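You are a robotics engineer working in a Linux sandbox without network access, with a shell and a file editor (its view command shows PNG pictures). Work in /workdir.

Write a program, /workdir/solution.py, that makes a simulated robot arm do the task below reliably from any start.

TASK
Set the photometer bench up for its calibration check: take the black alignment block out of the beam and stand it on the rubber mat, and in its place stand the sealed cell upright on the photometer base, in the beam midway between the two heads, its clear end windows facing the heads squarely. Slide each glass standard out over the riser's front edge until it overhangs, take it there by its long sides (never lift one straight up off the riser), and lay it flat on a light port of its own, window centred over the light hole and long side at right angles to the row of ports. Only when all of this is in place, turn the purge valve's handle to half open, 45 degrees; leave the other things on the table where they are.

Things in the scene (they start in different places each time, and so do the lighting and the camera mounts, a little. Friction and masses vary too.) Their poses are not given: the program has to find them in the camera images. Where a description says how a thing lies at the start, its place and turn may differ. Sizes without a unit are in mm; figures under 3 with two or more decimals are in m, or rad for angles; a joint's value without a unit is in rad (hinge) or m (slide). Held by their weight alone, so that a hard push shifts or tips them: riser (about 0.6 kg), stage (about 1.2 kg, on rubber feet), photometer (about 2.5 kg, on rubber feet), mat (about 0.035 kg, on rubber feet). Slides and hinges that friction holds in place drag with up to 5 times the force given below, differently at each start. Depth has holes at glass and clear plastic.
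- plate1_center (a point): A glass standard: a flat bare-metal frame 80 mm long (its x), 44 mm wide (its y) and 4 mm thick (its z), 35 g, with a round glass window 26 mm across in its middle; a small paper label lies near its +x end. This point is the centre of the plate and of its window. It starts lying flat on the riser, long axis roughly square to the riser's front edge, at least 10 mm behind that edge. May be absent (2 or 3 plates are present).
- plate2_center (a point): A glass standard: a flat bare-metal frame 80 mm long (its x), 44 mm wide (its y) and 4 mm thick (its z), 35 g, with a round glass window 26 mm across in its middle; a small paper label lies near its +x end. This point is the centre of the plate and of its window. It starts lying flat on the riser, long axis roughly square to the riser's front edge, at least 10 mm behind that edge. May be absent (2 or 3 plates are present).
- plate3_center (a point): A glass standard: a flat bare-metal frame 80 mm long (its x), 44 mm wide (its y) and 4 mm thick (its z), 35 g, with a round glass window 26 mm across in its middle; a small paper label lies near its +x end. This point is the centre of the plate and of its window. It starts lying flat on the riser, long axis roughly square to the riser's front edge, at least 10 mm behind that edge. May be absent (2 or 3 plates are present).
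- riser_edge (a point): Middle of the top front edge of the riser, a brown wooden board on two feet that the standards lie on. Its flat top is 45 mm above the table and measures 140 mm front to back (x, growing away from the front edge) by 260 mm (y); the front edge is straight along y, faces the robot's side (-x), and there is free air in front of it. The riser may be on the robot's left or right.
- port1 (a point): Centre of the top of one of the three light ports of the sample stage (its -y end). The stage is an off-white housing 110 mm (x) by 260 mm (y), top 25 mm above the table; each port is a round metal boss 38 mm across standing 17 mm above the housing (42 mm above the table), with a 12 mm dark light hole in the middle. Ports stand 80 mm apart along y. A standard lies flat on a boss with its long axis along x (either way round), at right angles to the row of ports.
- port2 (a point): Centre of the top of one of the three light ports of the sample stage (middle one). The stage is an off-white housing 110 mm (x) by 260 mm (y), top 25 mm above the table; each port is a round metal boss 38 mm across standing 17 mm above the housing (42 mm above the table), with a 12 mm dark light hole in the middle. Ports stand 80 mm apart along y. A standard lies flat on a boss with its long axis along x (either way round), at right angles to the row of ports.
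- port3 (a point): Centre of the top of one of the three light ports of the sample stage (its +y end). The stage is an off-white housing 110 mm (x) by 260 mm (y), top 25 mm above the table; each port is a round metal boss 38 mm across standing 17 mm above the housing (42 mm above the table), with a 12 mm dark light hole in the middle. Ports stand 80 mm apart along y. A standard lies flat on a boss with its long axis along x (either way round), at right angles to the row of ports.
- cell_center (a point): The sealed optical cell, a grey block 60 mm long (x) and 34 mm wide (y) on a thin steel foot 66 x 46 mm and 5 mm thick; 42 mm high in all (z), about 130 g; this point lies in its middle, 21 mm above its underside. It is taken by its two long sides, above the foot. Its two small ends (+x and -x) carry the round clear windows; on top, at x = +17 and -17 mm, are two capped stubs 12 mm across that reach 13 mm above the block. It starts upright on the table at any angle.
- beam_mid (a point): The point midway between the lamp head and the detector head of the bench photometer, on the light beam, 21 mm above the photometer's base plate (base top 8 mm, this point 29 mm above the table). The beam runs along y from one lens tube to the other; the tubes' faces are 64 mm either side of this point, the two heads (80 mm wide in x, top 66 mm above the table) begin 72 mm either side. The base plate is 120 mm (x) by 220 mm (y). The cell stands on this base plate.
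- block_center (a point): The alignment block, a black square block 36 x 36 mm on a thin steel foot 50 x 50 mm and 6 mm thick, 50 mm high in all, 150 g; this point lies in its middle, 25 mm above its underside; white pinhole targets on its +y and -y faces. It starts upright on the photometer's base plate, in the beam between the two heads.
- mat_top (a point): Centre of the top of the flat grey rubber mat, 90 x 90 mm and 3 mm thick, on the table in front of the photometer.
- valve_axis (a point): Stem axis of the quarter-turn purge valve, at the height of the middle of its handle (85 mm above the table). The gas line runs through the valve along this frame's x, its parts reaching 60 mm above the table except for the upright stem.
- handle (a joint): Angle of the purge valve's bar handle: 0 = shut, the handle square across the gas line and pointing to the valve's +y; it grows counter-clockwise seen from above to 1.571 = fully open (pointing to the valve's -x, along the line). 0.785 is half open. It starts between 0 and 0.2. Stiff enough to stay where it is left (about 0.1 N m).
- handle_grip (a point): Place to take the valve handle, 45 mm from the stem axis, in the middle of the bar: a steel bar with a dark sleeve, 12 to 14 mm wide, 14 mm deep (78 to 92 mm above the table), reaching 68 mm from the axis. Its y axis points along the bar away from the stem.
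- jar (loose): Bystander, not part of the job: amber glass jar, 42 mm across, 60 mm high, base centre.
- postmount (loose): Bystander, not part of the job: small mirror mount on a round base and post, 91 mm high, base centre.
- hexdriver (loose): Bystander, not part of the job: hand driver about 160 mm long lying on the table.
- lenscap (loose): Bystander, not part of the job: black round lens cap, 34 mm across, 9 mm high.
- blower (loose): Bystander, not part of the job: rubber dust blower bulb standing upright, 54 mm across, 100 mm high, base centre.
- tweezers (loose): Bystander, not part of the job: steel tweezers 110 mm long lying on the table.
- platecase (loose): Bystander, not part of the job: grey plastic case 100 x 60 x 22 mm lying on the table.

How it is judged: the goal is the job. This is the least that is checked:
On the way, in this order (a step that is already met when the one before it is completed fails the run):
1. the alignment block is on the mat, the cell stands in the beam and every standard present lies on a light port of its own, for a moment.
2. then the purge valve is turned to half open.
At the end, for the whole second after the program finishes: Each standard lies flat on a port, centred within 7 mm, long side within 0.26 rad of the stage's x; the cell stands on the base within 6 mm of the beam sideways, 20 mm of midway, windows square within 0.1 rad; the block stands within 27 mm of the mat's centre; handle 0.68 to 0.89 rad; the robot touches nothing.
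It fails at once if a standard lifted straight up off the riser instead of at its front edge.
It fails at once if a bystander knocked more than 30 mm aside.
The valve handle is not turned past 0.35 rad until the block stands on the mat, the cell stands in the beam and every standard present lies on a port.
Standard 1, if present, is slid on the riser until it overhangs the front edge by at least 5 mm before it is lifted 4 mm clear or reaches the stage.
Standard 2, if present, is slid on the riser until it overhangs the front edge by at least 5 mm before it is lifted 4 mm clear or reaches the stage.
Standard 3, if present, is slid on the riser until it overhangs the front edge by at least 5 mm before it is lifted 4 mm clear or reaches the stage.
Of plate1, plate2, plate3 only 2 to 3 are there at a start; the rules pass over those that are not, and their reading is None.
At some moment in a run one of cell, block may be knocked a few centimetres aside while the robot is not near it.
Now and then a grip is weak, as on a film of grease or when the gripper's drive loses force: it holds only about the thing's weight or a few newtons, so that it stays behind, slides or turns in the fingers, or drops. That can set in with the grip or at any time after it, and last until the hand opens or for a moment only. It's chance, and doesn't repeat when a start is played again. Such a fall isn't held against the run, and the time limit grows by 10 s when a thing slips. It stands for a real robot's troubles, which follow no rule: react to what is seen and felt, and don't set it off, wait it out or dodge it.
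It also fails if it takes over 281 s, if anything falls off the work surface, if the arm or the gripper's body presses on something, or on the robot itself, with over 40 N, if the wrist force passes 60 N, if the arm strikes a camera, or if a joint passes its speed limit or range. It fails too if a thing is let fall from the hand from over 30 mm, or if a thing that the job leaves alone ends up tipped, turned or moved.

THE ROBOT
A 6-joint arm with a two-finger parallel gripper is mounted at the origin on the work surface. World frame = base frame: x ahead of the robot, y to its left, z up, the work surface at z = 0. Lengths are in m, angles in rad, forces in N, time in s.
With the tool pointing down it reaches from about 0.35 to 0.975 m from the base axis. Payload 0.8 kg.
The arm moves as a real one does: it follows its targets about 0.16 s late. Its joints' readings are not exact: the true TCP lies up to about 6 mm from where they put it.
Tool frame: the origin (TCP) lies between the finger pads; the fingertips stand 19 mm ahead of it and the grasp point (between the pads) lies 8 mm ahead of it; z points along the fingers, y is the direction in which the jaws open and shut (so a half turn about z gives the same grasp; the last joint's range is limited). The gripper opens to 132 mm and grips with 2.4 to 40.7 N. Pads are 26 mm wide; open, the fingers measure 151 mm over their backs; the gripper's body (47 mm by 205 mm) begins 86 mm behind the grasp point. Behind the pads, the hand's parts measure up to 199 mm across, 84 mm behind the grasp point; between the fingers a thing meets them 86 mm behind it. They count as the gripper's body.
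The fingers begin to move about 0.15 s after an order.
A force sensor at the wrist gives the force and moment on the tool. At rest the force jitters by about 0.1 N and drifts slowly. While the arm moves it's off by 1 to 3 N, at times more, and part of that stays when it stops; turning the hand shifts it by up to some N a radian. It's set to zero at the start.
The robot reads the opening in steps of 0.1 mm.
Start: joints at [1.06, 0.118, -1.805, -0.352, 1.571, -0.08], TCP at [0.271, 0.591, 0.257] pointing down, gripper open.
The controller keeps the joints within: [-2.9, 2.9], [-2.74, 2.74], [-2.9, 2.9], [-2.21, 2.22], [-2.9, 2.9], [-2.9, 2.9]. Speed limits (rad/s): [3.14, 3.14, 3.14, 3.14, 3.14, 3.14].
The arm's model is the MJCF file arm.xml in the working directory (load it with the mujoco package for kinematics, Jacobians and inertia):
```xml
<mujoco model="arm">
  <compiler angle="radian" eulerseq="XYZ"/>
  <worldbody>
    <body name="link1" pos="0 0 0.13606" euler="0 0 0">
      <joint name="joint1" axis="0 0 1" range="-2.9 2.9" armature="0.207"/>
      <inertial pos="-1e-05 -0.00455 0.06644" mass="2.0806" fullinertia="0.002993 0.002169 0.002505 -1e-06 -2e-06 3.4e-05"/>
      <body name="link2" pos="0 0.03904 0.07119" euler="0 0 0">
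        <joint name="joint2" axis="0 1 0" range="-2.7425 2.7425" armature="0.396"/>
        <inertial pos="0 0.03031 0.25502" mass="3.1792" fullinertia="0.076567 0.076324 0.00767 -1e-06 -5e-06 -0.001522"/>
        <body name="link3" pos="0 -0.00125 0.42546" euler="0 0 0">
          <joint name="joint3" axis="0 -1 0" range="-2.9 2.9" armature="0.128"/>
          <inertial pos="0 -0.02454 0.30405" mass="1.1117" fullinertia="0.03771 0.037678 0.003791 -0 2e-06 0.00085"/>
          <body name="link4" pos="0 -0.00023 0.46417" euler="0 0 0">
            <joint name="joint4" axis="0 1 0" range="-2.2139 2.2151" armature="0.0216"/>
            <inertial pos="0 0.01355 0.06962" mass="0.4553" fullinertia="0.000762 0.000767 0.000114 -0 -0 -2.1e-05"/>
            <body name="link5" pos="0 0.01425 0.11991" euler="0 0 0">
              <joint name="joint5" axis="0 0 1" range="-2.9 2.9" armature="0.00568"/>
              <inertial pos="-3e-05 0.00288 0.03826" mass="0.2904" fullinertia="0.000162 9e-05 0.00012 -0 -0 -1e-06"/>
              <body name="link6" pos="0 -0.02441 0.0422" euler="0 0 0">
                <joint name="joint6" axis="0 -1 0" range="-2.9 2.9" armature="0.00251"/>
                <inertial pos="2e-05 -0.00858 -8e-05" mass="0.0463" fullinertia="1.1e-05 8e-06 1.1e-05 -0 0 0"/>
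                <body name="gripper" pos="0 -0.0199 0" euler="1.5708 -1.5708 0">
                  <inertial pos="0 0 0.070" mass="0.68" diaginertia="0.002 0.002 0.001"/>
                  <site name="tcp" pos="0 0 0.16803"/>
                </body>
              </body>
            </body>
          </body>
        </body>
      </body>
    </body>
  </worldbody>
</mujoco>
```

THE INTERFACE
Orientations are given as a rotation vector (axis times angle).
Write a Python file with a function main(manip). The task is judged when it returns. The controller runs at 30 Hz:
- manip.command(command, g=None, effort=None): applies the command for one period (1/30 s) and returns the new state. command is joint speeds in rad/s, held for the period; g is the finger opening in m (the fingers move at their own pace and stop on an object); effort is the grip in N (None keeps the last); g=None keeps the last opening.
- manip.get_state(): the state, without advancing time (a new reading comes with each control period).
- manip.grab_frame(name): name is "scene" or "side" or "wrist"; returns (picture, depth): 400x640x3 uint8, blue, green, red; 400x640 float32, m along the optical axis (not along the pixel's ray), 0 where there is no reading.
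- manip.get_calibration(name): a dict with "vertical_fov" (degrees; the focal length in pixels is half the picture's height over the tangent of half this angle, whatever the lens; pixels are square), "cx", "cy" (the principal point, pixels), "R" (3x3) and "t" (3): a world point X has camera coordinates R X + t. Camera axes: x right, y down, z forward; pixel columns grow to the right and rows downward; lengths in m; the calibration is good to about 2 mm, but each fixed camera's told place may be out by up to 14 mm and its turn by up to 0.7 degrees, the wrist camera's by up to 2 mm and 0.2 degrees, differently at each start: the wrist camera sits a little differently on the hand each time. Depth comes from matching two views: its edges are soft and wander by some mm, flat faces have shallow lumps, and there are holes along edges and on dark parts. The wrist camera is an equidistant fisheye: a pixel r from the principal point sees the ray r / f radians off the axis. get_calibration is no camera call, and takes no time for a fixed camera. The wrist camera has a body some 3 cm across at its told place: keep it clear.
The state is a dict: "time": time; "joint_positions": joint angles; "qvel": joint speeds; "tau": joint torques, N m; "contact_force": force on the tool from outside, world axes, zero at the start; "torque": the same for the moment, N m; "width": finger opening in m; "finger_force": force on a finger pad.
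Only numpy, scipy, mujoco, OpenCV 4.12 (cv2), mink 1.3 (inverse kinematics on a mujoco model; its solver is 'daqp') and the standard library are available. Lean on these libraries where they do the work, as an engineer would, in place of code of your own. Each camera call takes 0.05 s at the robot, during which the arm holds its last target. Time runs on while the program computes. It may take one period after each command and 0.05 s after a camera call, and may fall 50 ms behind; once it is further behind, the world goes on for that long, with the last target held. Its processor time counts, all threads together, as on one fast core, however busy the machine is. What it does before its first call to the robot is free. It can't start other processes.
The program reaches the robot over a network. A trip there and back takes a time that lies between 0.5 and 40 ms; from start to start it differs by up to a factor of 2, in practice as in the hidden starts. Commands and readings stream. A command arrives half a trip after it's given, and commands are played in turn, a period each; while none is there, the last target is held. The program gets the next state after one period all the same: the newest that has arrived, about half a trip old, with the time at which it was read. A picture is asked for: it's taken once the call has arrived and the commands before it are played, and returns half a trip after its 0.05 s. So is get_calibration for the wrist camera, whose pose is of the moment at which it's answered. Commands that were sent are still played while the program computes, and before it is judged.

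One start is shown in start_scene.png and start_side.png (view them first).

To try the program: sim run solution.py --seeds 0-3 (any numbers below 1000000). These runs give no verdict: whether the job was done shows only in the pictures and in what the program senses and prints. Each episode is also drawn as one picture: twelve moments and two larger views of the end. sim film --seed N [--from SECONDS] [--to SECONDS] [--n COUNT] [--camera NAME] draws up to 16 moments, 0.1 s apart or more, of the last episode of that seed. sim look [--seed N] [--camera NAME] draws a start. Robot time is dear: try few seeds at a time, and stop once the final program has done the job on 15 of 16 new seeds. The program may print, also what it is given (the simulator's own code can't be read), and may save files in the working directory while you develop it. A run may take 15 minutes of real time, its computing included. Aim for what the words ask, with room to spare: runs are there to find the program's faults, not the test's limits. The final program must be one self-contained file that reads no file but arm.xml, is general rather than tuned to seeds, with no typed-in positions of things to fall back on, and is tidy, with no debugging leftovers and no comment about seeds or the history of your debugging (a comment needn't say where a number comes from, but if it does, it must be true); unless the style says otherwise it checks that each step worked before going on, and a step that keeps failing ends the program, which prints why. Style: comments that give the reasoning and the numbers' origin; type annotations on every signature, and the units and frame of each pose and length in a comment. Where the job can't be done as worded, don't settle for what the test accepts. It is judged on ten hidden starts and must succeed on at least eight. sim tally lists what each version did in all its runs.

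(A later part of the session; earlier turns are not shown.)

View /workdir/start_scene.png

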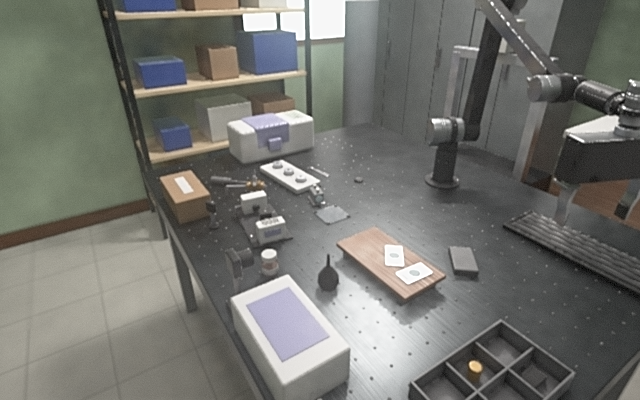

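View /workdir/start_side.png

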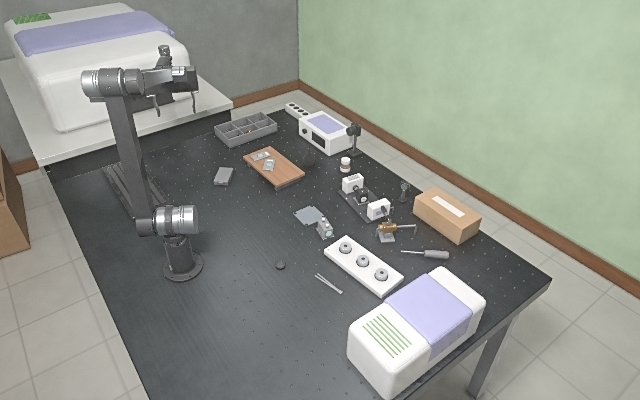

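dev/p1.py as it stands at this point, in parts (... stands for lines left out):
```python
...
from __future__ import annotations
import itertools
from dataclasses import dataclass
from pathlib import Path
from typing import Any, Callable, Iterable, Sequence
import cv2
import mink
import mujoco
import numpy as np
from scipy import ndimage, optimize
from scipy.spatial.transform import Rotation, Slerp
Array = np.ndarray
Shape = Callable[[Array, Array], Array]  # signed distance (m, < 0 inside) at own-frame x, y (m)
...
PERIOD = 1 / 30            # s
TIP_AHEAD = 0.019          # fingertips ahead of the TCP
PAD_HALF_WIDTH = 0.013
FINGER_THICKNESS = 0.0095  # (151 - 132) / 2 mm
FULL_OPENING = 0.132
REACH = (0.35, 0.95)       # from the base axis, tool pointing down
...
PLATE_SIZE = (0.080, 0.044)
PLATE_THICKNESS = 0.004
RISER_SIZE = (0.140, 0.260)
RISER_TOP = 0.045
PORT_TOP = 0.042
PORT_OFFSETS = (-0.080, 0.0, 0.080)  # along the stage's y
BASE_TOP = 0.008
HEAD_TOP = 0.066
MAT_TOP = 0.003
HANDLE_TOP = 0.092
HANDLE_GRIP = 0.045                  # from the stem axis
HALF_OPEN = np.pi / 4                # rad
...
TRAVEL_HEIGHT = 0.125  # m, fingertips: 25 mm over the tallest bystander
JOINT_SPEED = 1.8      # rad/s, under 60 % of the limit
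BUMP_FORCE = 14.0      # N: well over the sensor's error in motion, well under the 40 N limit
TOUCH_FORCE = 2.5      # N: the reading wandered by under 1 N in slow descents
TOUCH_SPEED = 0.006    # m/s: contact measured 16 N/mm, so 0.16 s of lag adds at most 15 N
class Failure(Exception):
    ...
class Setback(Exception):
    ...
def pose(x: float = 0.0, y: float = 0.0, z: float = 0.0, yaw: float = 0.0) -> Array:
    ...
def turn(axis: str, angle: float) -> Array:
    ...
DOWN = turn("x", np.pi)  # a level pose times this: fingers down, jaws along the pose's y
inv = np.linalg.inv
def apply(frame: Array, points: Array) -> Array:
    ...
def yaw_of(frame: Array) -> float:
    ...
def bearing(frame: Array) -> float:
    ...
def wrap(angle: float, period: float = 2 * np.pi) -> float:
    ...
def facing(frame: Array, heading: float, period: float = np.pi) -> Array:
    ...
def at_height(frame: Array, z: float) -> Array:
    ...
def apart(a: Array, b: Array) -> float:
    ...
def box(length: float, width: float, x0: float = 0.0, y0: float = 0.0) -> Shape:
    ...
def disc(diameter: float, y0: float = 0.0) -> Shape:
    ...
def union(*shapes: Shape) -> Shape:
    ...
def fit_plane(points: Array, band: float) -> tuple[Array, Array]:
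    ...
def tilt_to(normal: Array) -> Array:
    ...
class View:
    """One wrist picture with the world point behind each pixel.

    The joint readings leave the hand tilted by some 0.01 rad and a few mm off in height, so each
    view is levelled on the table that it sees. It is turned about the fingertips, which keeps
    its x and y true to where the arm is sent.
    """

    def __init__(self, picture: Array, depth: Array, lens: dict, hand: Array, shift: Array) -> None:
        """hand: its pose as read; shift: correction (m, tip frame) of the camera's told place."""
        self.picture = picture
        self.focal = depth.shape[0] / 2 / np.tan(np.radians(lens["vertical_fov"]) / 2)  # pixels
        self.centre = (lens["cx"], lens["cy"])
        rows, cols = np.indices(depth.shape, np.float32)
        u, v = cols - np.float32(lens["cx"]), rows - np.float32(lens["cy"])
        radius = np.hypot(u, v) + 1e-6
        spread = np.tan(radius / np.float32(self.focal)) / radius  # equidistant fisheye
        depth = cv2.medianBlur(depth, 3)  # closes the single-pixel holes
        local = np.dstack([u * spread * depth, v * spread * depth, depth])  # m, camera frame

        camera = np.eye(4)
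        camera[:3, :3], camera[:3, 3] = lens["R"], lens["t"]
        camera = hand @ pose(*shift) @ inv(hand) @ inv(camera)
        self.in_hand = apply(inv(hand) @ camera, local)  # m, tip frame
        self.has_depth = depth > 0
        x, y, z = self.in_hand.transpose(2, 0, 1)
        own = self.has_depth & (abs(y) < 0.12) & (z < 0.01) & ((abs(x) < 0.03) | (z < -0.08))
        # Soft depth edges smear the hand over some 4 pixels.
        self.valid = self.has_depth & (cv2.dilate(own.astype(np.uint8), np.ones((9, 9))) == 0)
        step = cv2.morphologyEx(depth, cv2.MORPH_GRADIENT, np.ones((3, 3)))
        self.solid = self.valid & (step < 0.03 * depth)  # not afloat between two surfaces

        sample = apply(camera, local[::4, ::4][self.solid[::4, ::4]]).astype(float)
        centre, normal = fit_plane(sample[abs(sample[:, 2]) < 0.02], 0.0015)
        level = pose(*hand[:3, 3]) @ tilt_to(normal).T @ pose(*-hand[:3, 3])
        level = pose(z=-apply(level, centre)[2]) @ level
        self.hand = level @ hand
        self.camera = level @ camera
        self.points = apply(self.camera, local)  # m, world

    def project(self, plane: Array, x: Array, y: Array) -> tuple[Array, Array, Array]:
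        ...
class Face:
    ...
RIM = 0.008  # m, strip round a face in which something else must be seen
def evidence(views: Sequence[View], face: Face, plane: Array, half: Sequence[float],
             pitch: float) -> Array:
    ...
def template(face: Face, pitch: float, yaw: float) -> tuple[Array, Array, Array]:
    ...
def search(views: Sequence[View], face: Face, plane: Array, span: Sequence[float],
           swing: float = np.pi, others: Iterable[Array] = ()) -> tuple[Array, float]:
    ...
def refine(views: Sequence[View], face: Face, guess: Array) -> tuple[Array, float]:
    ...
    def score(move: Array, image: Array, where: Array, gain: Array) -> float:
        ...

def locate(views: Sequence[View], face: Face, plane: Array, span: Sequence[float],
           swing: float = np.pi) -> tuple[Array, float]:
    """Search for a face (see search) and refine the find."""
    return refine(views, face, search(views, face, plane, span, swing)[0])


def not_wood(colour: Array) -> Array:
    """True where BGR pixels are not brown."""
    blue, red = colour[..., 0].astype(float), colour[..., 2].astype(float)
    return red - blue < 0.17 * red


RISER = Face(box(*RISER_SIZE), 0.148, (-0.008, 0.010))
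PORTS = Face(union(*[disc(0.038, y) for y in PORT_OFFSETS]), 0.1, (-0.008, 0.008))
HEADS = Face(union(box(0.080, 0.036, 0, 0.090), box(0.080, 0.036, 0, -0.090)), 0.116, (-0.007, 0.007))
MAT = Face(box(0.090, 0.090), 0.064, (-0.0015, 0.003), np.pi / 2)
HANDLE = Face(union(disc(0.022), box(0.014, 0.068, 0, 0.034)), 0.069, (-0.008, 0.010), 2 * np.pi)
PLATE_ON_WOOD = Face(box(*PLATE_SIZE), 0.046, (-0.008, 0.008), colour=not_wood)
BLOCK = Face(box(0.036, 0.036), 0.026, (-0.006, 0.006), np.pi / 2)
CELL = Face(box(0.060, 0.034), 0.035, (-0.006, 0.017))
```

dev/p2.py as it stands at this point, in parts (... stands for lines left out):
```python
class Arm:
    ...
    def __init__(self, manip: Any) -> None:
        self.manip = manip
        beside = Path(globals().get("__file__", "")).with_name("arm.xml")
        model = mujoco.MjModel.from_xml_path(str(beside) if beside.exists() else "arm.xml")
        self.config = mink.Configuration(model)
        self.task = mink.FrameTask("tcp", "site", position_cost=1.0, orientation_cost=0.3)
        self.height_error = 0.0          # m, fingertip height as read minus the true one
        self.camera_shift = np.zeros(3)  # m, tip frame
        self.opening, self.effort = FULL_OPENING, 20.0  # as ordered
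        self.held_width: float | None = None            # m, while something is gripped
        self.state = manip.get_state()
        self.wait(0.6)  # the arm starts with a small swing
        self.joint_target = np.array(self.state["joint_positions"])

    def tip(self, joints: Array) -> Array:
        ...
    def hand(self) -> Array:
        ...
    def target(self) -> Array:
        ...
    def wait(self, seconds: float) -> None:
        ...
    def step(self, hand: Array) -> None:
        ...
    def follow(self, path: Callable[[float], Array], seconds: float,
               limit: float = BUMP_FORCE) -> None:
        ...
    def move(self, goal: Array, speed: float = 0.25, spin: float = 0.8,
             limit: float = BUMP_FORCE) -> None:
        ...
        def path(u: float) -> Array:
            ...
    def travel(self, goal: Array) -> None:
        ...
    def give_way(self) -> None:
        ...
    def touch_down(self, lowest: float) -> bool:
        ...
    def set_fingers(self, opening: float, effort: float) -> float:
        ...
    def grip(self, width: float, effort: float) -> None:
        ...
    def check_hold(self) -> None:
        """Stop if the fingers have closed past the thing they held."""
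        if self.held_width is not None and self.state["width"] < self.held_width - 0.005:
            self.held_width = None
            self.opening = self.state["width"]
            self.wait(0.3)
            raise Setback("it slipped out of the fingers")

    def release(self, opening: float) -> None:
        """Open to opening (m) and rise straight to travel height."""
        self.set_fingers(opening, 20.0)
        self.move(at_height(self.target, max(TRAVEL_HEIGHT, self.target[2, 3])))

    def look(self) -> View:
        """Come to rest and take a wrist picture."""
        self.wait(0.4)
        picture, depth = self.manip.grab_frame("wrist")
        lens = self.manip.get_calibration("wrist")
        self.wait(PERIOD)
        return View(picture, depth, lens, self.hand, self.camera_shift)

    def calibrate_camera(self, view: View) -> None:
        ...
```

```bash
cd /workdir; python3 - <<'E'
s=open('dev/p1.py').read()
s=s[:s.index('def not_wood')]
s=s.replace('''    def __init__(self, picture: Array, depth: Array, lens: dict, hand: Array, shift: Array) -> None:
        """hand: its pose as read; shift: correction (m, tip frame) of the camera's told place."""''','''    def __init__(self, picture: Array, depth: Array, lens: dict, hand: Array, width: float,
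                 shift: Array) -> None:
        """hand and width (m) as read; shift (m, tip frame) corrects the camera's told place."""''')
s=s.replace('''        own = self.has_depth & (abs(y) < 0.12) & (z < 0.01) & ((abs(x) < 0.03) | (z < -0.08))
''','''        fingers = (z < 0.005) & (abs(x) < 0.02) & (abs(abs(y) - width / 2 - 0.01) < 0.012)
        own = self.has_depth & (fingers | ((z < -0.07) & (abs(x) < 0.06) & (abs(y) < 0.13)))
''')
s+='''def not_wood(colour: Array) -> Array:
    """True where BGR pixels are not brown."""
    blue, red = colour[..., 0].astype(float), colour[..., 2].astype(float)
    return red - blue < 0.17 * red


def not_white(colour: Array) -> Array:
    """True where BGR pixels are darker than the jar's lid, which is about as high as the block."""
    return colour.max(axis=-1) < 185


# Sizes that the description leaves out (heads' length, hub, pipe) were measured in wrist pictures.
RISER = Face(box(*RISER_SIZE), 0.148, (-0.008, 0.010))
PORTS = Face(union(*[disc(0.038, y) for y in PORT_OFFSETS]), 0.1, (-0.008, 0.008))
HEADS = Face(union(box(0.08, 0.036, 0, 0.09), box(0.08, 0.036, 0, -0.09)), 0.116, (-0.007, 0.007))
MAT = Face(box(0.090, 0.090), 0.064, (-0.0015, 0.003), np.pi / 2)
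HANDLE = Face(union(disc(0.022), box(0.014, 0.068, 0, 0.034)), 0.069, (-0.008, 0.01), 2 * np.pi)
PIPE = Face(box(0.070, 0.007), 0.036, (-0.010, 0.007))
PIPE_MIDDLE = pose(0.066, 0.0, 0.050)  # top of the gas line; valve frame, but height over the table
PLATE = Face(box(*PLATE_SIZE), 0.046, (-0.002, 0.003))
PLATE_ON_WOOD = Face(box(*PLATE_SIZE), 0.046, (-0.008, 0.008), colour=not_wood)
# These two bands take in every footing from the table to the photometer's base.
BLOCK = Face(box(0.036, 0.036), 0.026, (-0.009, 0.009), np.pi / 2, not_white)
CELL = Face(box(0.060, 0.034), 0.035, (-0.009, 0.016))
MATCH = 0.6  # least score of a find: true ones scored 0.65 to 0.95, half overlaps about 0.35


def fit_plate(view: View, near: Array, span: float) -> Array | None:
    """Pose of a standard's upper face at any tilt, if its centre is within span (m) of near.

    near is a world point (m) on that face.
    """
    points = view.points[view.solid]
    points = points[np.linalg.norm(points - near, axis=1) < 0.02].astype(float)
    if len(points) < 100:
        return None
    try:
        centre, normal = fit_plane(points, 0.0012)
        plate, _ = locate([view], PLATE, pose(*centre) @ tilt_to(normal), (span, span))
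        # The whole face gives a truer tilt than the first small patch.
        local = apply(inv(plate), view.points[view.solid]).astype(float)
        on_face = (PLATE.shape(local[:, 0], local[:, 1]) < -0.003) & (abs(local[:, 2]) < 0.004)
        centre, normal = fit_plane(local[on_face], 0.0012)
    except Setback:
        return None
    plate, score = refine([view], PLATE, plate @ pose(*centre) @ tilt_to(normal) @ pose(*-centre)
                          @ pose(z=centre[2]))
    return plate if score > MATCH else None


def windows(view: View) -> list[Array]:
    """World points (m) of patches with the size and blue-green colour of a standard's window."""
    blue, green, red = cv2.blur(view.picture, (3, 3)).astype(float).transpose(2, 0, 1)
    tinted = view.valid & (green > 1.07 * red + 2) & (blue > 1.04 * red) & (green > 0.97 * blue)
    labels, _ = ndimage.label(ndimage.binary_opening(tinted, np.ones((3, 3))))
    found = []
    for number, area in enumerate(ndimage.find_objects(labels), 1):
        points = view.points[area][labels[area] == number]
        size = np.ptp(points, axis=0).max()
        centre = np.median(points, axis=0).astype(float)
        if len(points) > 30 and 0.012 < size < 0.05 and -0.005 < centre[2] < 0.1:
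            found.append(centre)
    return found


class Relief:
    """Height map of the table and all that stands on it, for keeping clear of things."""

    PITCH = 0.004                    # m
    CORNER = np.array([0.0, -0.9])   # m, world x, y of cell 0, 0
    SHAPE = (275, 450)               # cells; covers more than the arm can reach

    def __init__(self) -> None:
        self.height = np.zeros(self.SHAPE, np.float32)  # m
        self.seen = np.zeros(self.SHAPE, bool)
        self.xy = np.dstack(np.indices(self.SHAPE) + 0.5) * self.PITCH + self.CORNER  # m, world

    def cells(self, points: Array) -> tuple[Array, Array]:
        """Map indices under world points (m)."""
        index = ((points[..., :2] - self.CORNER) / self.PITCH).astype(int)
        return tuple(np.clip(index[..., k], 0, self.SHAPE[k] - 1) for k in (0, 1))

    def distance(self, frame: Array) -> Array:
        """Each cell's horizontal distance (m) from a pose."""
        return np.linalg.norm(self.xy - frame[:2, 3], axis=-1)

    def add(self, view: View) -> None:
        """Take in a view. Further off, where tops may be hidden, it fills in or raises only."""
        points = view.points[view.solid]
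        points = points[(points[:, 2] > -0.01) & (points[:, 2] < 0.2)]
        top = np.full(self.SHAPE, -1, np.float32)
        np.maximum.at(top, self.cells(points), points[:, 2])
        shown, distance = top > -1, self.distance(view.camera)
        fresh = shown & ((distance < 0.2) | ~self.seen | (top > self.height + 0.05))
        self.height[fresh] = np.maximum(top[fresh], 0)
        self.seen |= shown

    def without(self, frame: Array, shape: Shape) -> Array:
        """Heights (m) with a thing of this pose and outline left out, blurred edge included."""
        local = apply(inv(pose(*frame[:2, 3], 0, yaw_of(frame))), np.dstack([self.xy, self.height]))
        return np.where(shape(local[..., 0], local[..., 1]) < 0.005, 0, self.height)

    def clearance(self, hand: Array, opening: float, height: Array | None = None) -> float:
        """Least sideways gap (m; < 0 = overlap) round the hand as it comes down to a pose.

        height (m) replaces the map's own.
        """
        height = self.height if height is None else height
        near = (self.distance(hand) < 0.17) & (height > 0.004)
        x, y, z = apply(inv(hand), np.c_[self.xy[near], height[near]]).T
        finger, shank = FINGER_THICKNESS, 0.015  # m; the shank was measured in wrist pictures
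        parts = [  # outline at x, |y| and the z (m, tip frame) that a thing must pass to matter
            (box(2 * PAD_HALF_WIDTH, finger, 0, (opening + finger) / 2), -0.003),
            (box(2 * PAD_HALF_WIDTH, shank, 0, (opening + shank) / 2), -0.030),
            (box(0.047, 0.205), -0.087),          # body, 95 mm behind the tips, less a margin
            (box(0.04, 0.07, 0.069), -0.140)]     # camera
        return min(float(shape(x, abs(y))[z < top].min(initial=0.05)) for shape, top in parts)

    def route(self, start: Array, goal: Array, radius: float,
              height: Array) -> tuple[Array | None, float]:
        """Lowest way between two poses for a load of this radius (m) over the heights (m).

        Returns a world point x, y (m) to pass through, or None if the straight way is best, and
        the greatest height (m) under the load.
        """
        size = 2 * int(np.ceil(radius / self.PITCH)) + 1
        kernel = cv2.getStructuringElement(cv2.MORPH_ELLIPSE, (size, size))
        swept = cv2.dilate(height.astype(np.float32), kernel)
        a, b = start[:2, 3], goal[:2, 3]
        grid = self.xy[::4, ::4].reshape(-1, 2)
        vias = np.vstack([(a + b) / 2, grid[np.linalg.norm(grid - (a + b) / 2, axis=1) < 0.3]])
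        u = np.linspace(0, 1, 50)[:, None, None]
        ways = np.concatenate([a + u * (vias - a), vias + u * (b - vias)])  # m, [step, via, xy]
        under = swept[self.cells(ways)]
        length = np.linalg.norm(vias - a, axis=1) + np.linalg.norm(vias - b, axis=1)
        # A cm of peak height weighs as much as a 15 cm detour; passing over things costs too.
        cost = length + 15 * under.max(axis=0) + 10 * under.mean(axis=0)
        reach = np.linalg.norm(ways, axis=-1)
        closest = min(REACH[0] + 0.03, np.linalg.norm(a), np.linalg.norm(b)) - 1e-6
        cost += 10 * ((reach.min(axis=0) < closest) | (reach.max(axis=0) > REACH[1] - 0.1))
        cost[0] -= 0.06  # a corner means a stop
        best = int(cost.argmin())
        return (vias[best] if best else None), float(under[:, best].max())

    def free_spot(self, near: Array) -> Array:
        """Pose on bare table with room round it, facing away from the robot, close to a pose."""
        bare = ndimage.binary_closing(self.seen) & (cv2.medianBlur(self.height, 3) < 0.0028)
        room = ndimage.distance_transform_edt(bare) * self.PITCH
        reach = np.linalg.norm(self.xy, axis=-1)
        merit = np.minimum(room, 0.085) - 0.04 * self.distance(near)
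        merit[(reach < REACH[0] + 0.06) | (reach > REACH[1] - 0.2)] = -1
        x, y = self.xy[np.unravel_index(merit.argmax(), self.SHAPE)]
        return pose(x, y, 0, np.arctan2(y, x))
'''
open('dev/p1.py','w').write(s)
s=open('dev/p2.py').read()
s=s.replace("self.hand, self.camera_shift)","self.hand, self.state[\"width\"], self.camera_shift)")
s=s.replace('''        self.held_width: float | None = None            # m, while something is gripped
''','''        self.held_width: float | None = None            # m, while something is gripped
        self.free_opening = FULL_OPENING                # m, with which the fingers last came down
''')
s=s.replace('''    def release(self, opening: float) -> None:
        """Open to opening (m) and rise straight to travel height."""
        self.set_fingers(opening, 20.0)
        self.move(at_height(self.target, max(TRAVEL_HEIGHT, self.target[2, 3])))
''','''    def come_down(self, goal: Array, opening: float, limit: float = BUMP_FORCE) -> None:
        """Travel to above a hand pose and sink straight to it, fingers at opening (m)."""
        self.opening = self.free_opening = opening
        self.travel(at_height(goal, TRAVEL_HEIGHT))
        self.set_fingers(opening, 20.0)
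        self.move(goal, speed=0.07, limit=limit)

    def release(self) -> None:
        """Open as far as is known to be free and rise straight to travel height."""
        self.set_fingers(self.free_opening, 20.0)
        self.move(at_height(self.target, max(TRAVEL_HEIGHT, self.target[2, 3])), limit=30.0)
''').replace("goal: Array, opening: float, limit: float = BUMP_FORCE)","goal: Array, opening: float)").replace("speed=0.07, limit=limit)","speed=0.07)")
open('dev/p2.py','w').write(s)
E
cat > dev/p3.py <<'E'


# ========================================== Job ===========================================

@dataclass
class Piece:
    """The block or the cell: a thing that is moved upright."""
    name: str
    face: Face
    foot: Shape
    foot_radius: float  # m
    height: float       # m, from its underside to its top face
    width: float        # m, between the sides that are gripped
    place: Array        # pose of its underside's centre, as last seen


class Bench:
    """The job, step by step."""

    TRIES = 5

    def __init__(self, manip: Any) -> None:
        self.arm = Arm(manip)
        self.relief = Relief()
        self.block = Piece("block", BLOCK, box(0.050, 0.050), 0.036, 0.050, 0.036, pose())
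        self.cell = Piece("cell", CELL, box(0.066, 0.046), 0.041, 0.042, 0.034, pose())
        # Poses of the top faces' centres (beam: on the base plate; valve: on the table).
        self.riser = self.stage = self.beam = self.mat = self.valve = self.handle = pose()
        self.standards = 0                # how many there are
        self.filled: list[float] = []     # offsets (m) of the ports that have theirs
        self.stray: Array | None = None   # pose near which one was last known, off the riser

    def run(self) -> None:
        """Do the whole job."""
        self.persist("survey the bench", self.survey)
        self.persist("touch the table", self.touch_table)
        self.persist("stand the block on the mat", self.stand_block)
        self.persist("stand the cell in the beam", self.stand_cell)
        for offset in self.persist("measure the stage", self.choose_ports):
            self.persist("lay a standard on its port", lambda: self.fill_port(offset))
        self.check_pieces()
        self.persist("turn the valve to half open", self.turn_valve)
        self.check_pieces()

    def persist(self, what: str, step: Callable[[], Any]) -> Any:
        """Try a step until it works and return its result."""
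        for _ in range(self.TRIES):
            try:
                return step()
            except Setback as setback:
                reason = str(setback)
                self.report(f"could not {what}: {reason}")
                self.arm.release()
        raise Failure(f"could not {what} in {self.TRIES} tries: {reason}")

    def report(self, news: str) -> None:
        """Print with the time."""
        print(f"{self.arm.state['time']:6.1f} s  {news}")

    def check_pieces(self) -> None:
        """Either piece may be knocked at any time: go round until neither needs moving."""
        for _ in range(self.TRIES):
            moved = [self.persist("keep the block on the mat", self.stand_block),
                     self.persist("keep the cell in the beam", self.stand_cell)]
            if not any(moved):
                return
        raise Failure("the block and the cell do not stay in place")

    # ---- Looking ----

    def look_at(self, spot: Array, heading: float | None = None) -> View:
        """Close view from right above a pose, the hand at heading (rad; default: outwards)."""
        heading = bearing(spot) if heading is None else heading
        # The camera sits 69 mm to the hand's +x side.
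        hand = pose(*spot[:2, 3], TRAVEL_HEIGHT, heading) @ pose(-0.06) @ DOWN
        hand[:2, 3] *= max(1.0, REACH[0] / np.linalg.norm(hand[:2, 3]))
        while self.relief.clearance(hand, FULL_OPENING) < 0.015 and hand[2, 3] < 0.22:
            hand = pose(z=0.02) @ hand
        self.arm.opening = FULL_OPENING  # out of the picture's middle
        self.arm.travel(hand)
        view = self.arm.look()
        self.relief.add(view)
        return view

    def sweep(self) -> list[View]:
        """Overlapping views of all the table in front of the robot, from the nearer end on."""
        self.arm.opening = FULL_OPENING
        side = 1.0 if bearing(self.arm.target) > 0 else -1.0
        views = []
        for heading in side * np.linspace(0.7, -0.7, 5):  # rad
            self.arm.travel(pose(yaw=heading) @ pose(0.52, 0.0, 0.25) @ DOWN)
            views.append(self.arm.look())
            self.relief.add(views[-1])
        return views

    @staticmethod
    def find_anywhere(views: list[View], face: Face, height: float, name: str,
                      swing: float = np.pi) -> Array:
        """Rough pose of a face at a height (m), anywhere that a sweep shows."""
        found, _ = search(views, face, pose(0.57, 0.0, height), (0.24, 0.52), swing)
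        found, score = refine(views, face, found)
        if score < MATCH:
            raise Setback(f"the {name} is not to be seen")
        return found

    @staticmethod
    def measure(view: View, face: Face, guess: Array, name: str, span: float = 0.02) -> Array:
        """Exact pose of a face that lies within span (m) and 0.3 rad of a guess."""
        found, score = locate([view], face, guess, (span, span), 0.3)
        if score < MATCH:
            raise Setback(f"the {name} is not where it was")
        return found

    def survey(self) -> None:
        """Find everything roughly."""
        self.arm.calibrate_camera(self.arm.look())
        views = self.sweep()
        # The riser's front faces the robot, and stage and photometer stand likewise (rad).
        swing = 0.6
        self.riser = self.find_anywhere(views, RISER, RISER_TOP, "riser", swing)
        self.stage = self.find_anywhere(views, PORTS, PORT_TOP, "stage", swing)
        heads = self.find_anywhere(views, HEADS, HEAD_TOP, "photometer", swing)
        self.beam = at_height(heads, BASE_TOP)
        self.mat = self.find_anywhere(views, MAT, MAT_TOP, "mat")
        self.handle = self.find_anywhere(views, HANDLE, HANDLE_TOP, "valve")
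        self.valve = at_height(self.handle, 0.0) @ pose(yaw=-0.1)  # it starts 0 to 0.2 rad open
        self.block.place = self.beam
        self.cell.place = self.find_anywhere(views, CELL, self.cell.height, "cell")
        self.standards = len(self.plates_on_riser(views))
        if self.standards < 2:
            raise Setback("fewer than two standards are to be seen on the riser")
        self.report(f"found everything, with {self.standards} standards")

    def touch_table(self) -> None:
        """Learn the error in the fingertips' height, which may be 6 mm."""
        spot = self.relief.free_spot(self.mat)
        self.arm.come_down(at_height(spot, 0.008) @ DOWN, 0.02)
        if not self.arm.touch_down(-0.009):
            raise Setback("no table where it should be")
        self.arm.height_error += self.arm.hand[2, 3]
        self.arm.move(at_height(self.arm.target, TRAVEL_HEIGHT), limit=30.0)

    # ---- Block and cell ----

    def find_piece(self, piece: Piece) -> View:
        """Update a piece's place; returns the close view that shows it."""
        level = piece.height + BASE_TOP / 2  # m, midway between its possible top heights
        for _ in range(3):
            view = self.look_at(piece.place, 0.0)
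            top, score = locate([view], piece.face, pose(*piece.place[:2, 3], level), (0.1, 0.1))
            if score < MATCH + 0.1:  # one piece can pass for the other at a bare match
                top = self.find_anywhere(self.sweep(), piece.face, level, f"upright {piece.name}")
            elif apart(top, piece.place) < 0.035:
                x, y = np.mgrid[-0.008:0.008:9j, -0.012:0.012:9j]  # m, between the cell's stubs
                rise, _, valid = view.project(top, x, y)
                if valid.any():
                    top, _ = refine([view], piece.face, top @ pose(z=np.median(rise[valid])))
                    piece.place = top @ pose(z=-piece.height)
                    return view
            piece.place = top @ pose(z=-piece.height)
        raise Setback(f"no clear view of the {piece.name}")

    def stand_block(self) -> bool:
        """See to it that the block stands on the mat; True if it had to be moved."""
        def in_place(view: View) -> bool:
            if apart(self.block.place, self.mat) > 0.06:
                return False
            # The block hides the mat's middle, so only its outline counts, not the score.
            self.mat = refine([view], MAT, self.mat)[0]
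            return (apart(self.block.place, self.mat) < 0.012  # the foot well inside the mat
                    and abs(self.block.place[2, 3] - MAT_TOP) < 0.003)

        if apart(self.block.place, self.mat) < 0.06 and in_place(self.find_piece(self.block)):
            return False
        view = self.look_at(self.mat, 0.0)
        self.mat = locate([view], MAT, self.mat, (0.05, 0.05), 0.4)[0]
        if apart(self.cell.place, self.beam) > 0.05:
            top, score = locate([view], CELL, at_height(self.mat, self.cell.height), (0.08, 0.08))
            if score > MATCH + 0.1 and apart(top, self.mat) < 0.08:  # knocked into the block's way
                self.cell.place = top
                self.find_piece(self.cell)
                self.carry_piece(self.cell, self.relief.free_spot(self.cell.place))
                raise Setback("the cell stood in the way")
        self.find_piece(self.block)
        self.carry_piece(self.block, self.mat)
        if not in_place(self.find_piece(self.block)):
            raise Setback("it is not on the mat's middle")
        self.report(f"block on the mat, {apart(self.block.place, self.mat) * 1000:.1f} mm off centre")
        return True

    def stand_cell(self) -> bool:
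        """See to it that the cell stands in the beam; True if it had to be moved."""
        def measure_beam(view: View) -> None:
            heads = self.measure(view, HEADS, at_height(self.beam, HEAD_TOP), "photometer")
            self.beam = at_height(heads, BASE_TOP)

        def error(view: View) -> Array:
            """The cell's x, y, z (m) and turn (rad) from its goal, in the beam's frame."""
            if apart(self.cell.place, self.beam) < 0.04:
                measure_beam(view)
            local = inv(self.beam) @ self.cell.place
            return np.r_[local[:3, 3], wrap(yaw_of(local) - np.pi / 2, np.pi)]

        allowed = np.array([0.003, 0.008, 0.003, 0.05])  # about half of what is checked
        if apart(self.cell.place, self.beam) > 0.04:
            measure_beam(self.look_at(self.beam, 0.0))
        if (abs(error(self.find_piece(self.cell))) < allowed).all():
            return False
        self.carry_piece(self.cell, self.beam @ pose(yaw=np.pi / 2))
        left = error(self.find_piece(self.cell))
        news = f"{left[0] * 1000:.1f} mm across, {left[1] * 1000:.1f} mm along, {left[3]:.3f} rad"
        if not (abs(left) < allowed).all():
            raise Setback(f"it is off by {news}")
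        self.report(f"cell in the beam, off by {news}")
        return True

    def carry_piece(self, piece: Piece, goal: Array) -> None:
        """Move a piece from its place to a goal (pose of its underside), or an equivalent turn.

        It is carried just above what it passes, so that it lands on its foot if it slips. It is
        held by its top 18 mm only, less than that gap, so it then leaves the fingers, which is
        felt at once, and is not dragged along.
        """
        arm, bite, gap, opening = self.arm, 0.018, 0.020, piece.width + 0.018  # m
        others = self.relief.without(piece.place, piece.foot)

        def grasps(place: Array) -> list[tuple[float, Array]]:
            """Hand poses for a place within the wrist's range, each with a cost for crowding."""
            turns = np.arange(0, 2 * np.pi - 0.1, piece.face.period)
            hands = [place @ pose(z=piece.height - bite, yaw=angle) @ DOWN for angle in turns]
            return [(max(0.0, 0.012 - self.relief.clearance(hand, opening, others)) * 500, hand)
                    for hand in hands if abs(wrap(yaw_of(hand) - bearing(hand))) < 2.0]

        def cost(pair: tuple[tuple[float, Array], tuple[float, Array]]) -> float:
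            (tight_a, a), (tight_b, b) = pair
            return tight_a + tight_b + abs(yaw_of(a) - yaw_of(b)) + 0.3 * abs(yaw_of(a))

        (_, start), (_, end) = min(itertools.product(grasps(piece.place), grasps(goal)), key=cost)
        via, peak = self.relief.route(start, end, piece.foot_radius + 0.005, others)
        height = max(peak, piece.place[2, 3], goal[2, 3]) + gap + piece.height - bite

        arm.come_down(start, opening)
        arm.grip(piece.width, 25.0)
        try:
            arm.move(at_height(start, height), speed=0.05)
            self.cross(via, at_height(end, height), speed=0.15)
            arm.move(pose(z=0.005) @ end, speed=0.025)
            if not arm.touch_down(end[2, 3] - 0.007):
                raise Setback("its foot was not felt to land")
        except Setback:
            if arm.held_width is not None:
                arm.touch_down(piece.height - bite - 0.005)
            raise
        finally:
            piece.place = at_height(arm.hand @ DOWN, goal[2, 3])
        arm.release()

    def cross(self, via: Array | None, end: Array, speed: float) -> None:
        """Go to a hand pose at speed (m/s), through the world point via (x, y; m) if given."""
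        if via is not None:
            heading = (yaw_of(self.arm.target) + yaw_of(end)) / 2
            self.arm.move(pose(*via, end[2, 3], heading) @ DOWN, speed)
        self.arm.move(end, speed)

    # ---- Standards (a standard's pose is that of its upper face's centre) ----

    OVERHANG = 0.030        # m: room for the pads, with the centre of mass 10 mm on the riser
    PLATE_OPENING = 0.058   # m, 7 mm to spare on either side
    PINCH_OPENING = 0.053   # m, tighter, to fit between neighbours on the riser
    PLATE_BITE = 0.009      # m, fingertips below the upper face; 12 mm clear of the stage's housing

    def seat(self, offset: float) -> Array:
        """Pose of a standard lying on the port at offset (m) along the stage."""
        return self.stage @ pose(0.0, offset, PLATE_THICKNESS)

    def lean(self, seat: Array, held: Array) -> tuple[float, Array]:
        """Least roll (rad) that keeps the gripper's body off tall neighbours, and the hand's pose.

        held is the standard's pose in the tip frame.
        """
        tall = np.where(self.relief.height > 0.08, self.relief.height, 0)
        for roll in sorted(np.arange(-6, 7) * 0.06, key=abs):
            # Rolled, the standard meets the boss at its rim, 19 mm out.
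            hand = seat @ pose(z=0.019 * abs(np.tan(roll))) @ turn("x", roll) @ inv(held)
            if self.relief.clearance(hand, self.PLATE_OPENING, tall) > 0.008:
                return roll, hand
        return np.inf, hand

    def choose_ports(self) -> list[float]:
        """Measure the stage; returns the offsets (m) of the ports to fill, in order."""
        view = self.look_at(self.stage, yaw_of(self.stage))
        self.stage = self.measure(view, PORTS, self.stage, "stage")
        held = DOWN @ pose(0.026, 0.0, self.PLATE_BITE)
        easiest = sorted(PORT_OFFSETS, key=lambda offset: (
            abs(self.lean(self.seat(offset), held)[0]), apart(self.seat(offset), self.riser)))
        # Farthest first, so that none is carried over another.
        return sorted(easiest[:self.standards], key=lambda o: -apart(self.seat(o), self.riser))

    def plates_on_riser(self, views: list[View]) -> list[Array]:
        """Poses of the standards that lie on the riser, told from it by their colour."""
        plane, plates = self.riser @ pose(z=PLATE_THICKNESS), []
        for _ in PORT_OFFSETS:
            guess, _ = search(views, PLATE_ON_WOOD, plane, np.array(RISER_SIZE) / 2, others=plates)
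            plate, score = refine(views, PLATE_ON_WOOD, guess)
            if score < MATCH:
                break
            plates.append(facing(plate, yaw_of(self.riser)))
        return plates

    def look_at_riser(self) -> list[Array]:
        """Measure the riser; returns the standards on it."""
        view = self.look_at(self.riser @ pose(-0.005), yaw_of(self.riser))
        self.riser = self.measure(view, RISER, self.riser, "riser")
        return self.plates_on_riser([view])

    def fill_port(self, offset: float) -> None:
        """Get a standard onto the port at offset (m): a dropped one, else the riser's next."""
        stray = None if self.stray is None else self.find_stray([self.look_at(self.stray)])
        if stray is None:
            plates = self.look_at_riser()
            if len(plates) + len(self.filled) < self.standards:
                stray = self.find_stray([self.look_at(self.riser @ pose(-0.12), 0.0)])
                stray = self.find_stray(self.sweep()) if stray is None else stray
                if stray is None:
                    raise Setback("a standard has gone missing")
        if stray is None:
            self.stray = None
            self.take_at_edge(plates)
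        else:
            self.take_stray(stray)
        try:
            self.lay_on_port(offset)
        except Setback:
            if self.arm.held_width is not None:
                self.put_down()
            raise
        finally:
            self.stray = self.arm.hand @ pose(0.025)
        self.arm.release()
        self.check_ports(offset)

    def edge_grasp(self, plate: Array) -> Array | None:
        """Hand pose on a standard's overhang, or None if there is too little of that."""
        local = inv(self.riser) @ plate
        skew = yaw_of(local)
        # The fingers' inner corners pass 3.5 mm in front of the riser.
        x = (-RISER_SIZE[0] / 2 - 0.0035 - PAD_HALF_WIDTH
             - abs(np.sin(skew)) * (self.PLATE_OPENING / 2 + FINGER_THICKNESS))
        if abs(skew) > 0.2 or local[0, 3] - x > 0.032:  # the pads need 20 mm of its sides
            return None
        return plate @ pose((x - local[0, 3]) / np.cos(skew), 0.0, -self.PLATE_BITE) @ DOWN

    def take_at_edge(self, plates: list[Array]) -> None:
        """Slide one of the riser's standards out, see that it overhangs, and grip it there."""
        for slides in itertools.count():
            grasps = [hand for hand in map(self.edge_grasp, plates) if hand is not None]
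            if grasps:
                break
            if slides == 2 or not plates:
                raise Setback("it does not slide out")
            self.slide(plates)
            plates = self.look_at_riser()
        self.arm.come_down(grasps[0], self.PLATE_OPENING)
        self.stray = grasps[0]
        self.arm.grip(PLATE_SIZE[1], 20.0)

    def plan_slide(self, plates: list[Array]) -> tuple[Array, Array]:
        """The slide that keeps clearest of the other standards.

        Returns the standard's start, middle and end as rows of x, y (m) and turn (rad) in the
        riser's frame, and the hand's pose in the standard's frame. It is squared up by the middle.
        """
        def outline(length: float, width: float, x0: float = 0.0) -> Array:
            x, y = np.mgrid[-0.5:0.5:7j, -0.5:0.5:5j].reshape(2, -1)
            return x * length + x0 + 1j * y * width  # points (m) as complex numbers

        def crowding(points: Array, neighbours: list[Array]) -> float:
            """How far (m) the points come inside a 7 mm margin round the neighbours."""
            gaps = [0.007]
            for x, y, yaw in neighbours:
                local = (points - x - 1j * y) * np.exp(-1j * yaw)
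                gaps.append(PLATE.shape(local.real, local.imag).min())
            return 0.007 - min(gaps)

        places = [np.r_[p[:2, 3], yaw_of(p)] for p in inv(self.riser) @ np.array(plates)]
        end_x = (PLATE_SIZE[0] - RISER_SIZE[0]) / 2 - self.OVERHANG
        side = RISER_SIZE[1] / 2 - PLATE_SIZE[1] / 2
        u = np.linspace(0, 1, 7)[1:, None]
        plans = []
        for k, (x, y, yaw) in enumerate(places):
            neighbours = places[:k] + places[k + 1:]
            turns = [yaw] + ([yaw - np.pi * np.sign(yaw)] if abs(yaw) > 1.2 else [])
            for yaw0, grip in itertools.product(turns, (0.0, -0.012, 0.012, -0.024, 0.024)):
                opened = outline(2 * PAD_HALF_WIDTH, self.PINCH_OPENING + 2 * FINGER_THICKNESS, grip)
                load = np.r_[outline(*PLATE_SIZE), opened]
                landing = crowding(opened * np.exp(1j * yaw0) + x + 1j * y, neighbours)
                landing += x + grip * np.cos(yaw0) < -RISER_SIZE[0] / 2  # no riser to touch there
                for share, shift in itertools.product((1.0, 0.5, 0.0), np.arange(-3, 4) * 0.012):
                    end_y = np.clip(y + shift, -side, side)
                    way = np.array([[x, y, yaw0], [x + share * (end_x - x), end_y, 0.0],
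                                    [end_x, end_y, 0.0]])
                    at = np.vstack([a + u * (b - a) for a, b in zip(way, way[1:])])
                    swept = load * np.exp(1j * at[:, 2:]) + at[:, :1] + 1j * at[:, 1:2]
                    # Among clear slides: short, with little turning, and held near the middle.
                    effort = abs(shift) + abs(grip) + 0.02 * abs(yaw0) + 0.01 * (1 - share)
                    plans.append((3 * landing + crowding(swept, neighbours) + 0.03 * effort, way, grip))
        _, way, grip = min(plans, key=lambda plan: plan[0])
        return way, pose(grip) @ DOWN

    def slide(self, plates: list[Array]) -> None:
        """Slide a standard to its overhang, guided lightly between the fingertips."""
        way, grip = self.plan_slide(plates)
        hands = [self.riser @ pose(x, y, 0.0, yaw) @ grip for x, y, yaw in way]
        arm = self.arm
        # A standard is only 4 mm thick, so the riser's top is found by touch.
        arm.come_down(pose(z=0.007) @ hands[0], self.PINCH_OPENING)
        if not arm.touch_down(RISER_TOP - 0.004):
            raise Setback("the riser's top was not felt")
        if arm.hand[2, 3] > RISER_TOP + 0.7 * PLATE_THICKNESS:
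            raise Setback("a finger came down on a standard")
        height = arm.hand[2, 3] + 0.0008  # m: the tips skim the wood
        arm.move(at_height(arm.target, height), limit=30.0)
        arm.grip(PLATE_SIZE[1], 5.0)  # light, so the pads slip before they press on the riser
        for hand in hands[1:]:
            arm.move(at_height(hand, height), speed=0.05, spin=0.6)
        arm.wait(0.2)
        arm.release()

    def find_stray(self, views: list[View]) -> Array | None:
        """Pose of a standard that lies neither on the riser nor on a filled port."""
        for view in views:
            for window in windows(view):
                x, y, z = apply(inv(self.riser), window)
                on_riser = RISER.shape(x, y) < 0 and z > -0.003
                if on_riser or any(apart(self.seat(o), pose(*window)) < 0.012 for o in self.filled):
                    continue
                if apart(view.camera, pose(*window)) > 0.05:
                    closer = self.look_at(pose(*window))
                    plate = fit_plate(closer, window, 0.012)
                else:
                    plate = fit_plate(view, window, 0.012)
                if plate is not None:
                    return plate
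        return None

    def take_stray(self, plate: Array) -> None:
        """Grip a dropped or ill-placed standard by its long sides, from straight above."""
        self.stray = plate
        others = self.relief.without(plate, PLATE.shape)
        drop = abs(plate[2, 1]) * PLATE_SIZE[1] / 2  # m, of its lower side, if it leans
        options = []
        for end, along in itertools.product((0.0, np.pi), np.arange(-3, 4) * 0.009):
            spot = plate @ pose(along, yaw=end)
            across = np.arctan2(spot[1, 1], spot[0, 1])
            hand = pose(*spot[:2, 3], spot[2, 3] - drop, across - np.pi / 2) @ DOWN
            swivel = abs(wrap(yaw_of(hand) - bearing(hand)))
            if swivel < 2.0:
                room = self.relief.clearance(pose(z=-0.003) @ hand, self.PLATE_OPENING, others)
                options.append((min(room, 0.006) - 0.1 * abs(along) - 0.001 * swivel, hand))
        _, hand = max(options, key=lambda option: option[0])
        # The pads' corners are the first to meet what a sloping standard rests on.
        self.arm.come_down(pose(z=0.003 + PAD_HALF_WIDTH * abs(plate[2, 0])) @ hand,
                           self.PLATE_OPENING)
        if self.arm.touch_down(hand[2, 3] - self.PLATE_BITE):
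            self.arm.move(pose(z=0.0005) @ self.arm.hand, limit=30.0)
        self.arm.grip(PLATE_SIZE[1] * np.hypot(*plate[:2, 1]), 20.0)

    def lay_on_port(self, offset: float) -> None:
        """Carry the gripped standard to the port at offset (m) and lower it until it touches."""
        arm, seat = self.arm, self.seat(offset)
        # At this height (m) it passes the ports even if it swings down in the fingers.
        height = 0.115
        arm.move(pose(z=0.02) @ arm.target, speed=0.04)
        arm.move(at_height(arm.target, height))
        above = at_height(seat @ pose(-0.026) @ DOWN, TRAVEL_HEIGHT)
        via, _ = self.relief.route(arm.target @ pose(0.026), seat, 0.055, self.relief.height)
        self.cross(None if via is None else via - [0.026, 0.0], above, speed=0.25)

        # Standard and port are measured by the same camera, so its mounting error drops out.
        view = arm.look()
        x, y, z = view.in_hand.transpose(2, 0, 1)
        between = view.solid & (np.hypot(x - 0.005, y) < 0.018) & (abs(z) < 0.03)
        plate = fit_plate(view, np.median(view.points[between], axis=0), 0.04) if between.any() else None
        if plate is None or plate[2, 2] < np.cos(0.35):
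            raise Setback("it has turned in the fingers")
        held = inv(view.hand) @ facing(plate, yaw_of(seat))
        roll, hand = self.lean(seat, held)
        if np.isinf(roll):
            raise Failure("there is no room for the gripper over a port that is needed")
        arm.move(at_height(hand, TRAVEL_HEIGHT))
        arm.move(pose(z=0.007) @ hand, speed=0.07)
        arm.touch_down(hand[2, 3] - 0.006)

    def put_down(self) -> None:
        """Lay a standard that hangs from the fingers flat on bare table."""
        arm = self.arm
        spot = self.relief.free_spot(arm.hand)
        arm.travel(at_height(spot, TRAVEL_HEIGHT) @ pose(0.02) @ DOWN)
        arm.move(at_height(arm.target, 0.085))
        # Held loosely and drawn backwards on the way down, it swings flat as its end lands.
        arm.effort = 3.0
        arm.move(at_height(spot, 0.004) @ pose(-0.04) @ DOWN, speed=0.035)

    def check_ports(self, offset: float) -> None:
        """See that a standard now lies well on the port at offset (m), and the others still do."""
        view = self.look_at(self.stage, yaw_of(self.stage))
        for port in self.filled + [offset]:
            plate = fit_plate(view, self.seat(port)[:3, 3], 0.02)
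            good = False
            if plate is not None:
                miss = apart(plate, self.seat(port))
                skew = wrap(yaw_of(plate) - yaw_of(self.stage), np.pi)
                good = miss < 0.004 and abs(skew) < 0.12 and plate[2, 2] > np.cos(0.08)
            if not good and port != offset:
                raise Failure("a standard has been pushed off its port")
        if not good:
            raise Setback("it does not lie flat and centred")
        self.filled.append(offset)
        self.stray = None
        self.report(f"standard {len(self.filled)} on its port, off by {miss * 1000:.1f} mm, {skew:.3f} rad")

    # ---- Valve ----

    def read_valve(self) -> float:
        """Measure handle and gas line; returns the handle's angle (rad)."""
        view = self.look_at(self.valve @ pose(0.01), yaw_of(facing(self.valve, bearing(self.valve))))
        self.handle, score = locate([view], HANDLE, self.handle, (0.015, 0.015))
        if score < MATCH:
            raise Setback("the handle is not to be seen")
        pipe = self.measure(view, PIPE, self.valve @ PIPE_MIDDLE, "gas line", 0.016)
        x, y = pipe[:2, 3] - self.handle[:2, 3]
        self.valve = pose(*self.handle[:2, 3], 0.0, np.arctan2(y, x))
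        return wrap(yaw_of(self.handle) - yaw_of(self.valve))

    def turn_valve(self) -> None:
        """Grip the handle and swing it about the stem to half open."""
        allowed = 0.04  # rad, under half of what is checked
        angle = self.read_valve()
        if abs(angle - HALF_OPEN) > allowed:
            swing = HALF_OPEN - angle
            # The tips end 3 mm below the bar and 15 mm over the gas line.
            grip = pose(0.0, HANDLE_GRIP, -0.017, np.pi / 2)
            halfway = self.handle @ pose(yaw=swing / 2)
            grip = inv(halfway) @ facing(halfway @ grip, bearing(halfway)) @ DOWN
            self.arm.come_down(self.handle @ grip, 0.036)
            self.arm.grip(0.013, 25.0)
            # The handle drags with up to 0.5 N m, which is 11 N at the grip.
            self.arm.follow(lambda u: self.handle @ pose(yaw=u * swing) @ grip,
                            1.0 + 2.0 * abs(swing), limit=32.0)
            self.arm.wait(0.3)
            self.arm.release()
            angle = self.read_valve()
        if abs(angle - HALF_OPEN) > allowed:
            raise Setback(f"it stands at {angle:.2f} rad")
        self.report(f"valve at {angle:.3f} rad")


def main(manip: Any) -> None:
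    """Do the job, or print why it cannot be done."""
    bench = Bench(manip)
    try:
        bench.run()
        bench.report("done")
    except (Failure, Setback) as failure:
        bench.report(f"stopped: {failure}")
E
cat > dev/dbg.py <<'E'


# ---- development wrapper ----
import pickle, time as _t, os
_main=main
def main(manip):
    tag='%d'%(_t.time()*1000%1e8); log=[]; views=[]
    class M:
        def __getattr__(s,n): return getattr(manip,n)
        def command(s,*a):
            r=manip.command(*a); log.append([r['time'],r['width'],r['finger_force'],*r['contact_force'],*r['joint_positions']]); return r
        def grab_frame(s,n):
            r=manip.grab_frame(n); views.append([log[-1][0],r]); return r
    vi=View.__init__
    def init(s,*a): views[-1][1]=a; vi(s,*a)
    View.__init__=init
    td=Arm.touch_down
    def t2(s,lo):
        r=td(s,lo); print('         touch',r,round(s.hand[2,3]*1000,1),'lo',round(lo*1000,1),'F',round(max(l[5] for l in log[-12:]),1)); return r
    Arm.touch_down=t2
    g=Arm.grip
    def g2(s,w,e):
        g(s,w,e); print('         grip t=%.1f'%s.state['time'],round(s.state['width']*1000,1),round(s.state['finger_force'],1))
    Arm.grip=g2
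    if 'inject' in globals(): inject()
    try: _main(M())
    finally:
        pickle.dump((np.array(log),views),open('dev/data/r_%s.pkl'%tag,'wb')); print('tag',tag)
E
cat > dev/build.sh <<'E'
cd /workdir; cat dev/p1.py dev/p2.py dev/p3.py > solution.py; cat solution.py dev/dbg.py > dev/run.py
E
sh dev/build.sh; sim run dev/run.py --seeds 4-6
```

```text
seed 4: ran (46.37 s, 1.19 s of it while the program computed)
  peaks (forces smoothed over 0.04 s; joint_speed as a share of its limit): {'wrist_N': 3.01, 'joint_speed': 0.25}
  printed:
       8.1 s  found everything, with 3 standards
             touch False 1.0 lo -9.0 F -0.7
      16.2 s  could not touch the table: no table where it should be
             touch False 1.0 lo -9.0 F -0.7
      23.1 s  could not touch the table: no table where it should be
             touch False 1.0 lo -9.0 F -0.8
      30.0 s  could not touch the table: no table where it should be
             touch False 1.0 lo -9.0 F -0.9
      37.0 s  could not touch the table: no table where it should be
             touch False 1.0 lo -9.0 F -0.7
      43.9 s  could not touch the table: no table where it should be
      45.1 s  stopped: could not touch the table in 5 tries: no table where it should be
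    tag 15914246
seed 5: ran (46.69 s, 0.88 s of it while the program computed)
  peaks (forces smoothed over 0.04 s; joint_speed as a share of its limit): {'wrist_N': 3.01, 'joint_speed': 0.29}
  printed:
       8.1 s  found everything, with 3 standards
             touch False 0.4 lo -9.0 F -0.6
      16.5 s  could not touch the table: no table where it should be
             touch False 0.4 lo -9.0 F -0.5
      23.4 s  could not touch the table: no table where it should be
             touch False 0.4 lo -9.0 F -0.6
      30.4 s  could not touch the table: no table where it should be
             touch False 0.4 lo -9.0 F -0.6
      37.3 s  could not touch the table: no table where it should be
             touch False 0.4 lo -9.0 F -0.6
      44.2 s  could not touch the table: no table where it should be
      45.4 s  stopped: could not touch the table in 5 tries: no table where it should be
    tag 15914247
seed 6: ran (47.52 s, 1.24 s of it while the program computed)
  peaks (forces smoothed over 0.04 s; joint_speed as a share of its limit): {'wrist_N': 3.01, 'joint_speed': 0.28}
  printed:
       8.1 s  found everything, with 3 standards
             touch False 1.6 lo -9.0 F -0.6
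      17.3 s  could not touch the table: no table where it should be
             touch False 1.5 lo -9.0 F -0.7
      24.2 s  could not touch the table: no table where it should be
             touch False 1.5 lo -9.0 F -0.6
      31.2 s  could not touch the table: no table where it should be
             touch False 1.6 lo -9.0 F -0.6
      38.1 s  could not touch the table: no table where it should be
             touch False 1.5 lo -9.0 F -0.8
      45.0 s  could not touch the table: no table where it should be
      46.2 s  stopped: could not touch the table in 5 tries: no table where it should be
    tag 15914243
seed 4 drawn, picture: /workdir/pics/film_21_4.png
seed 5 drawn, picture: /workdir/pics/film_21_5.png
seed 6 drawn, picture: /workdir/pics/film_21_6.png
3 run
```

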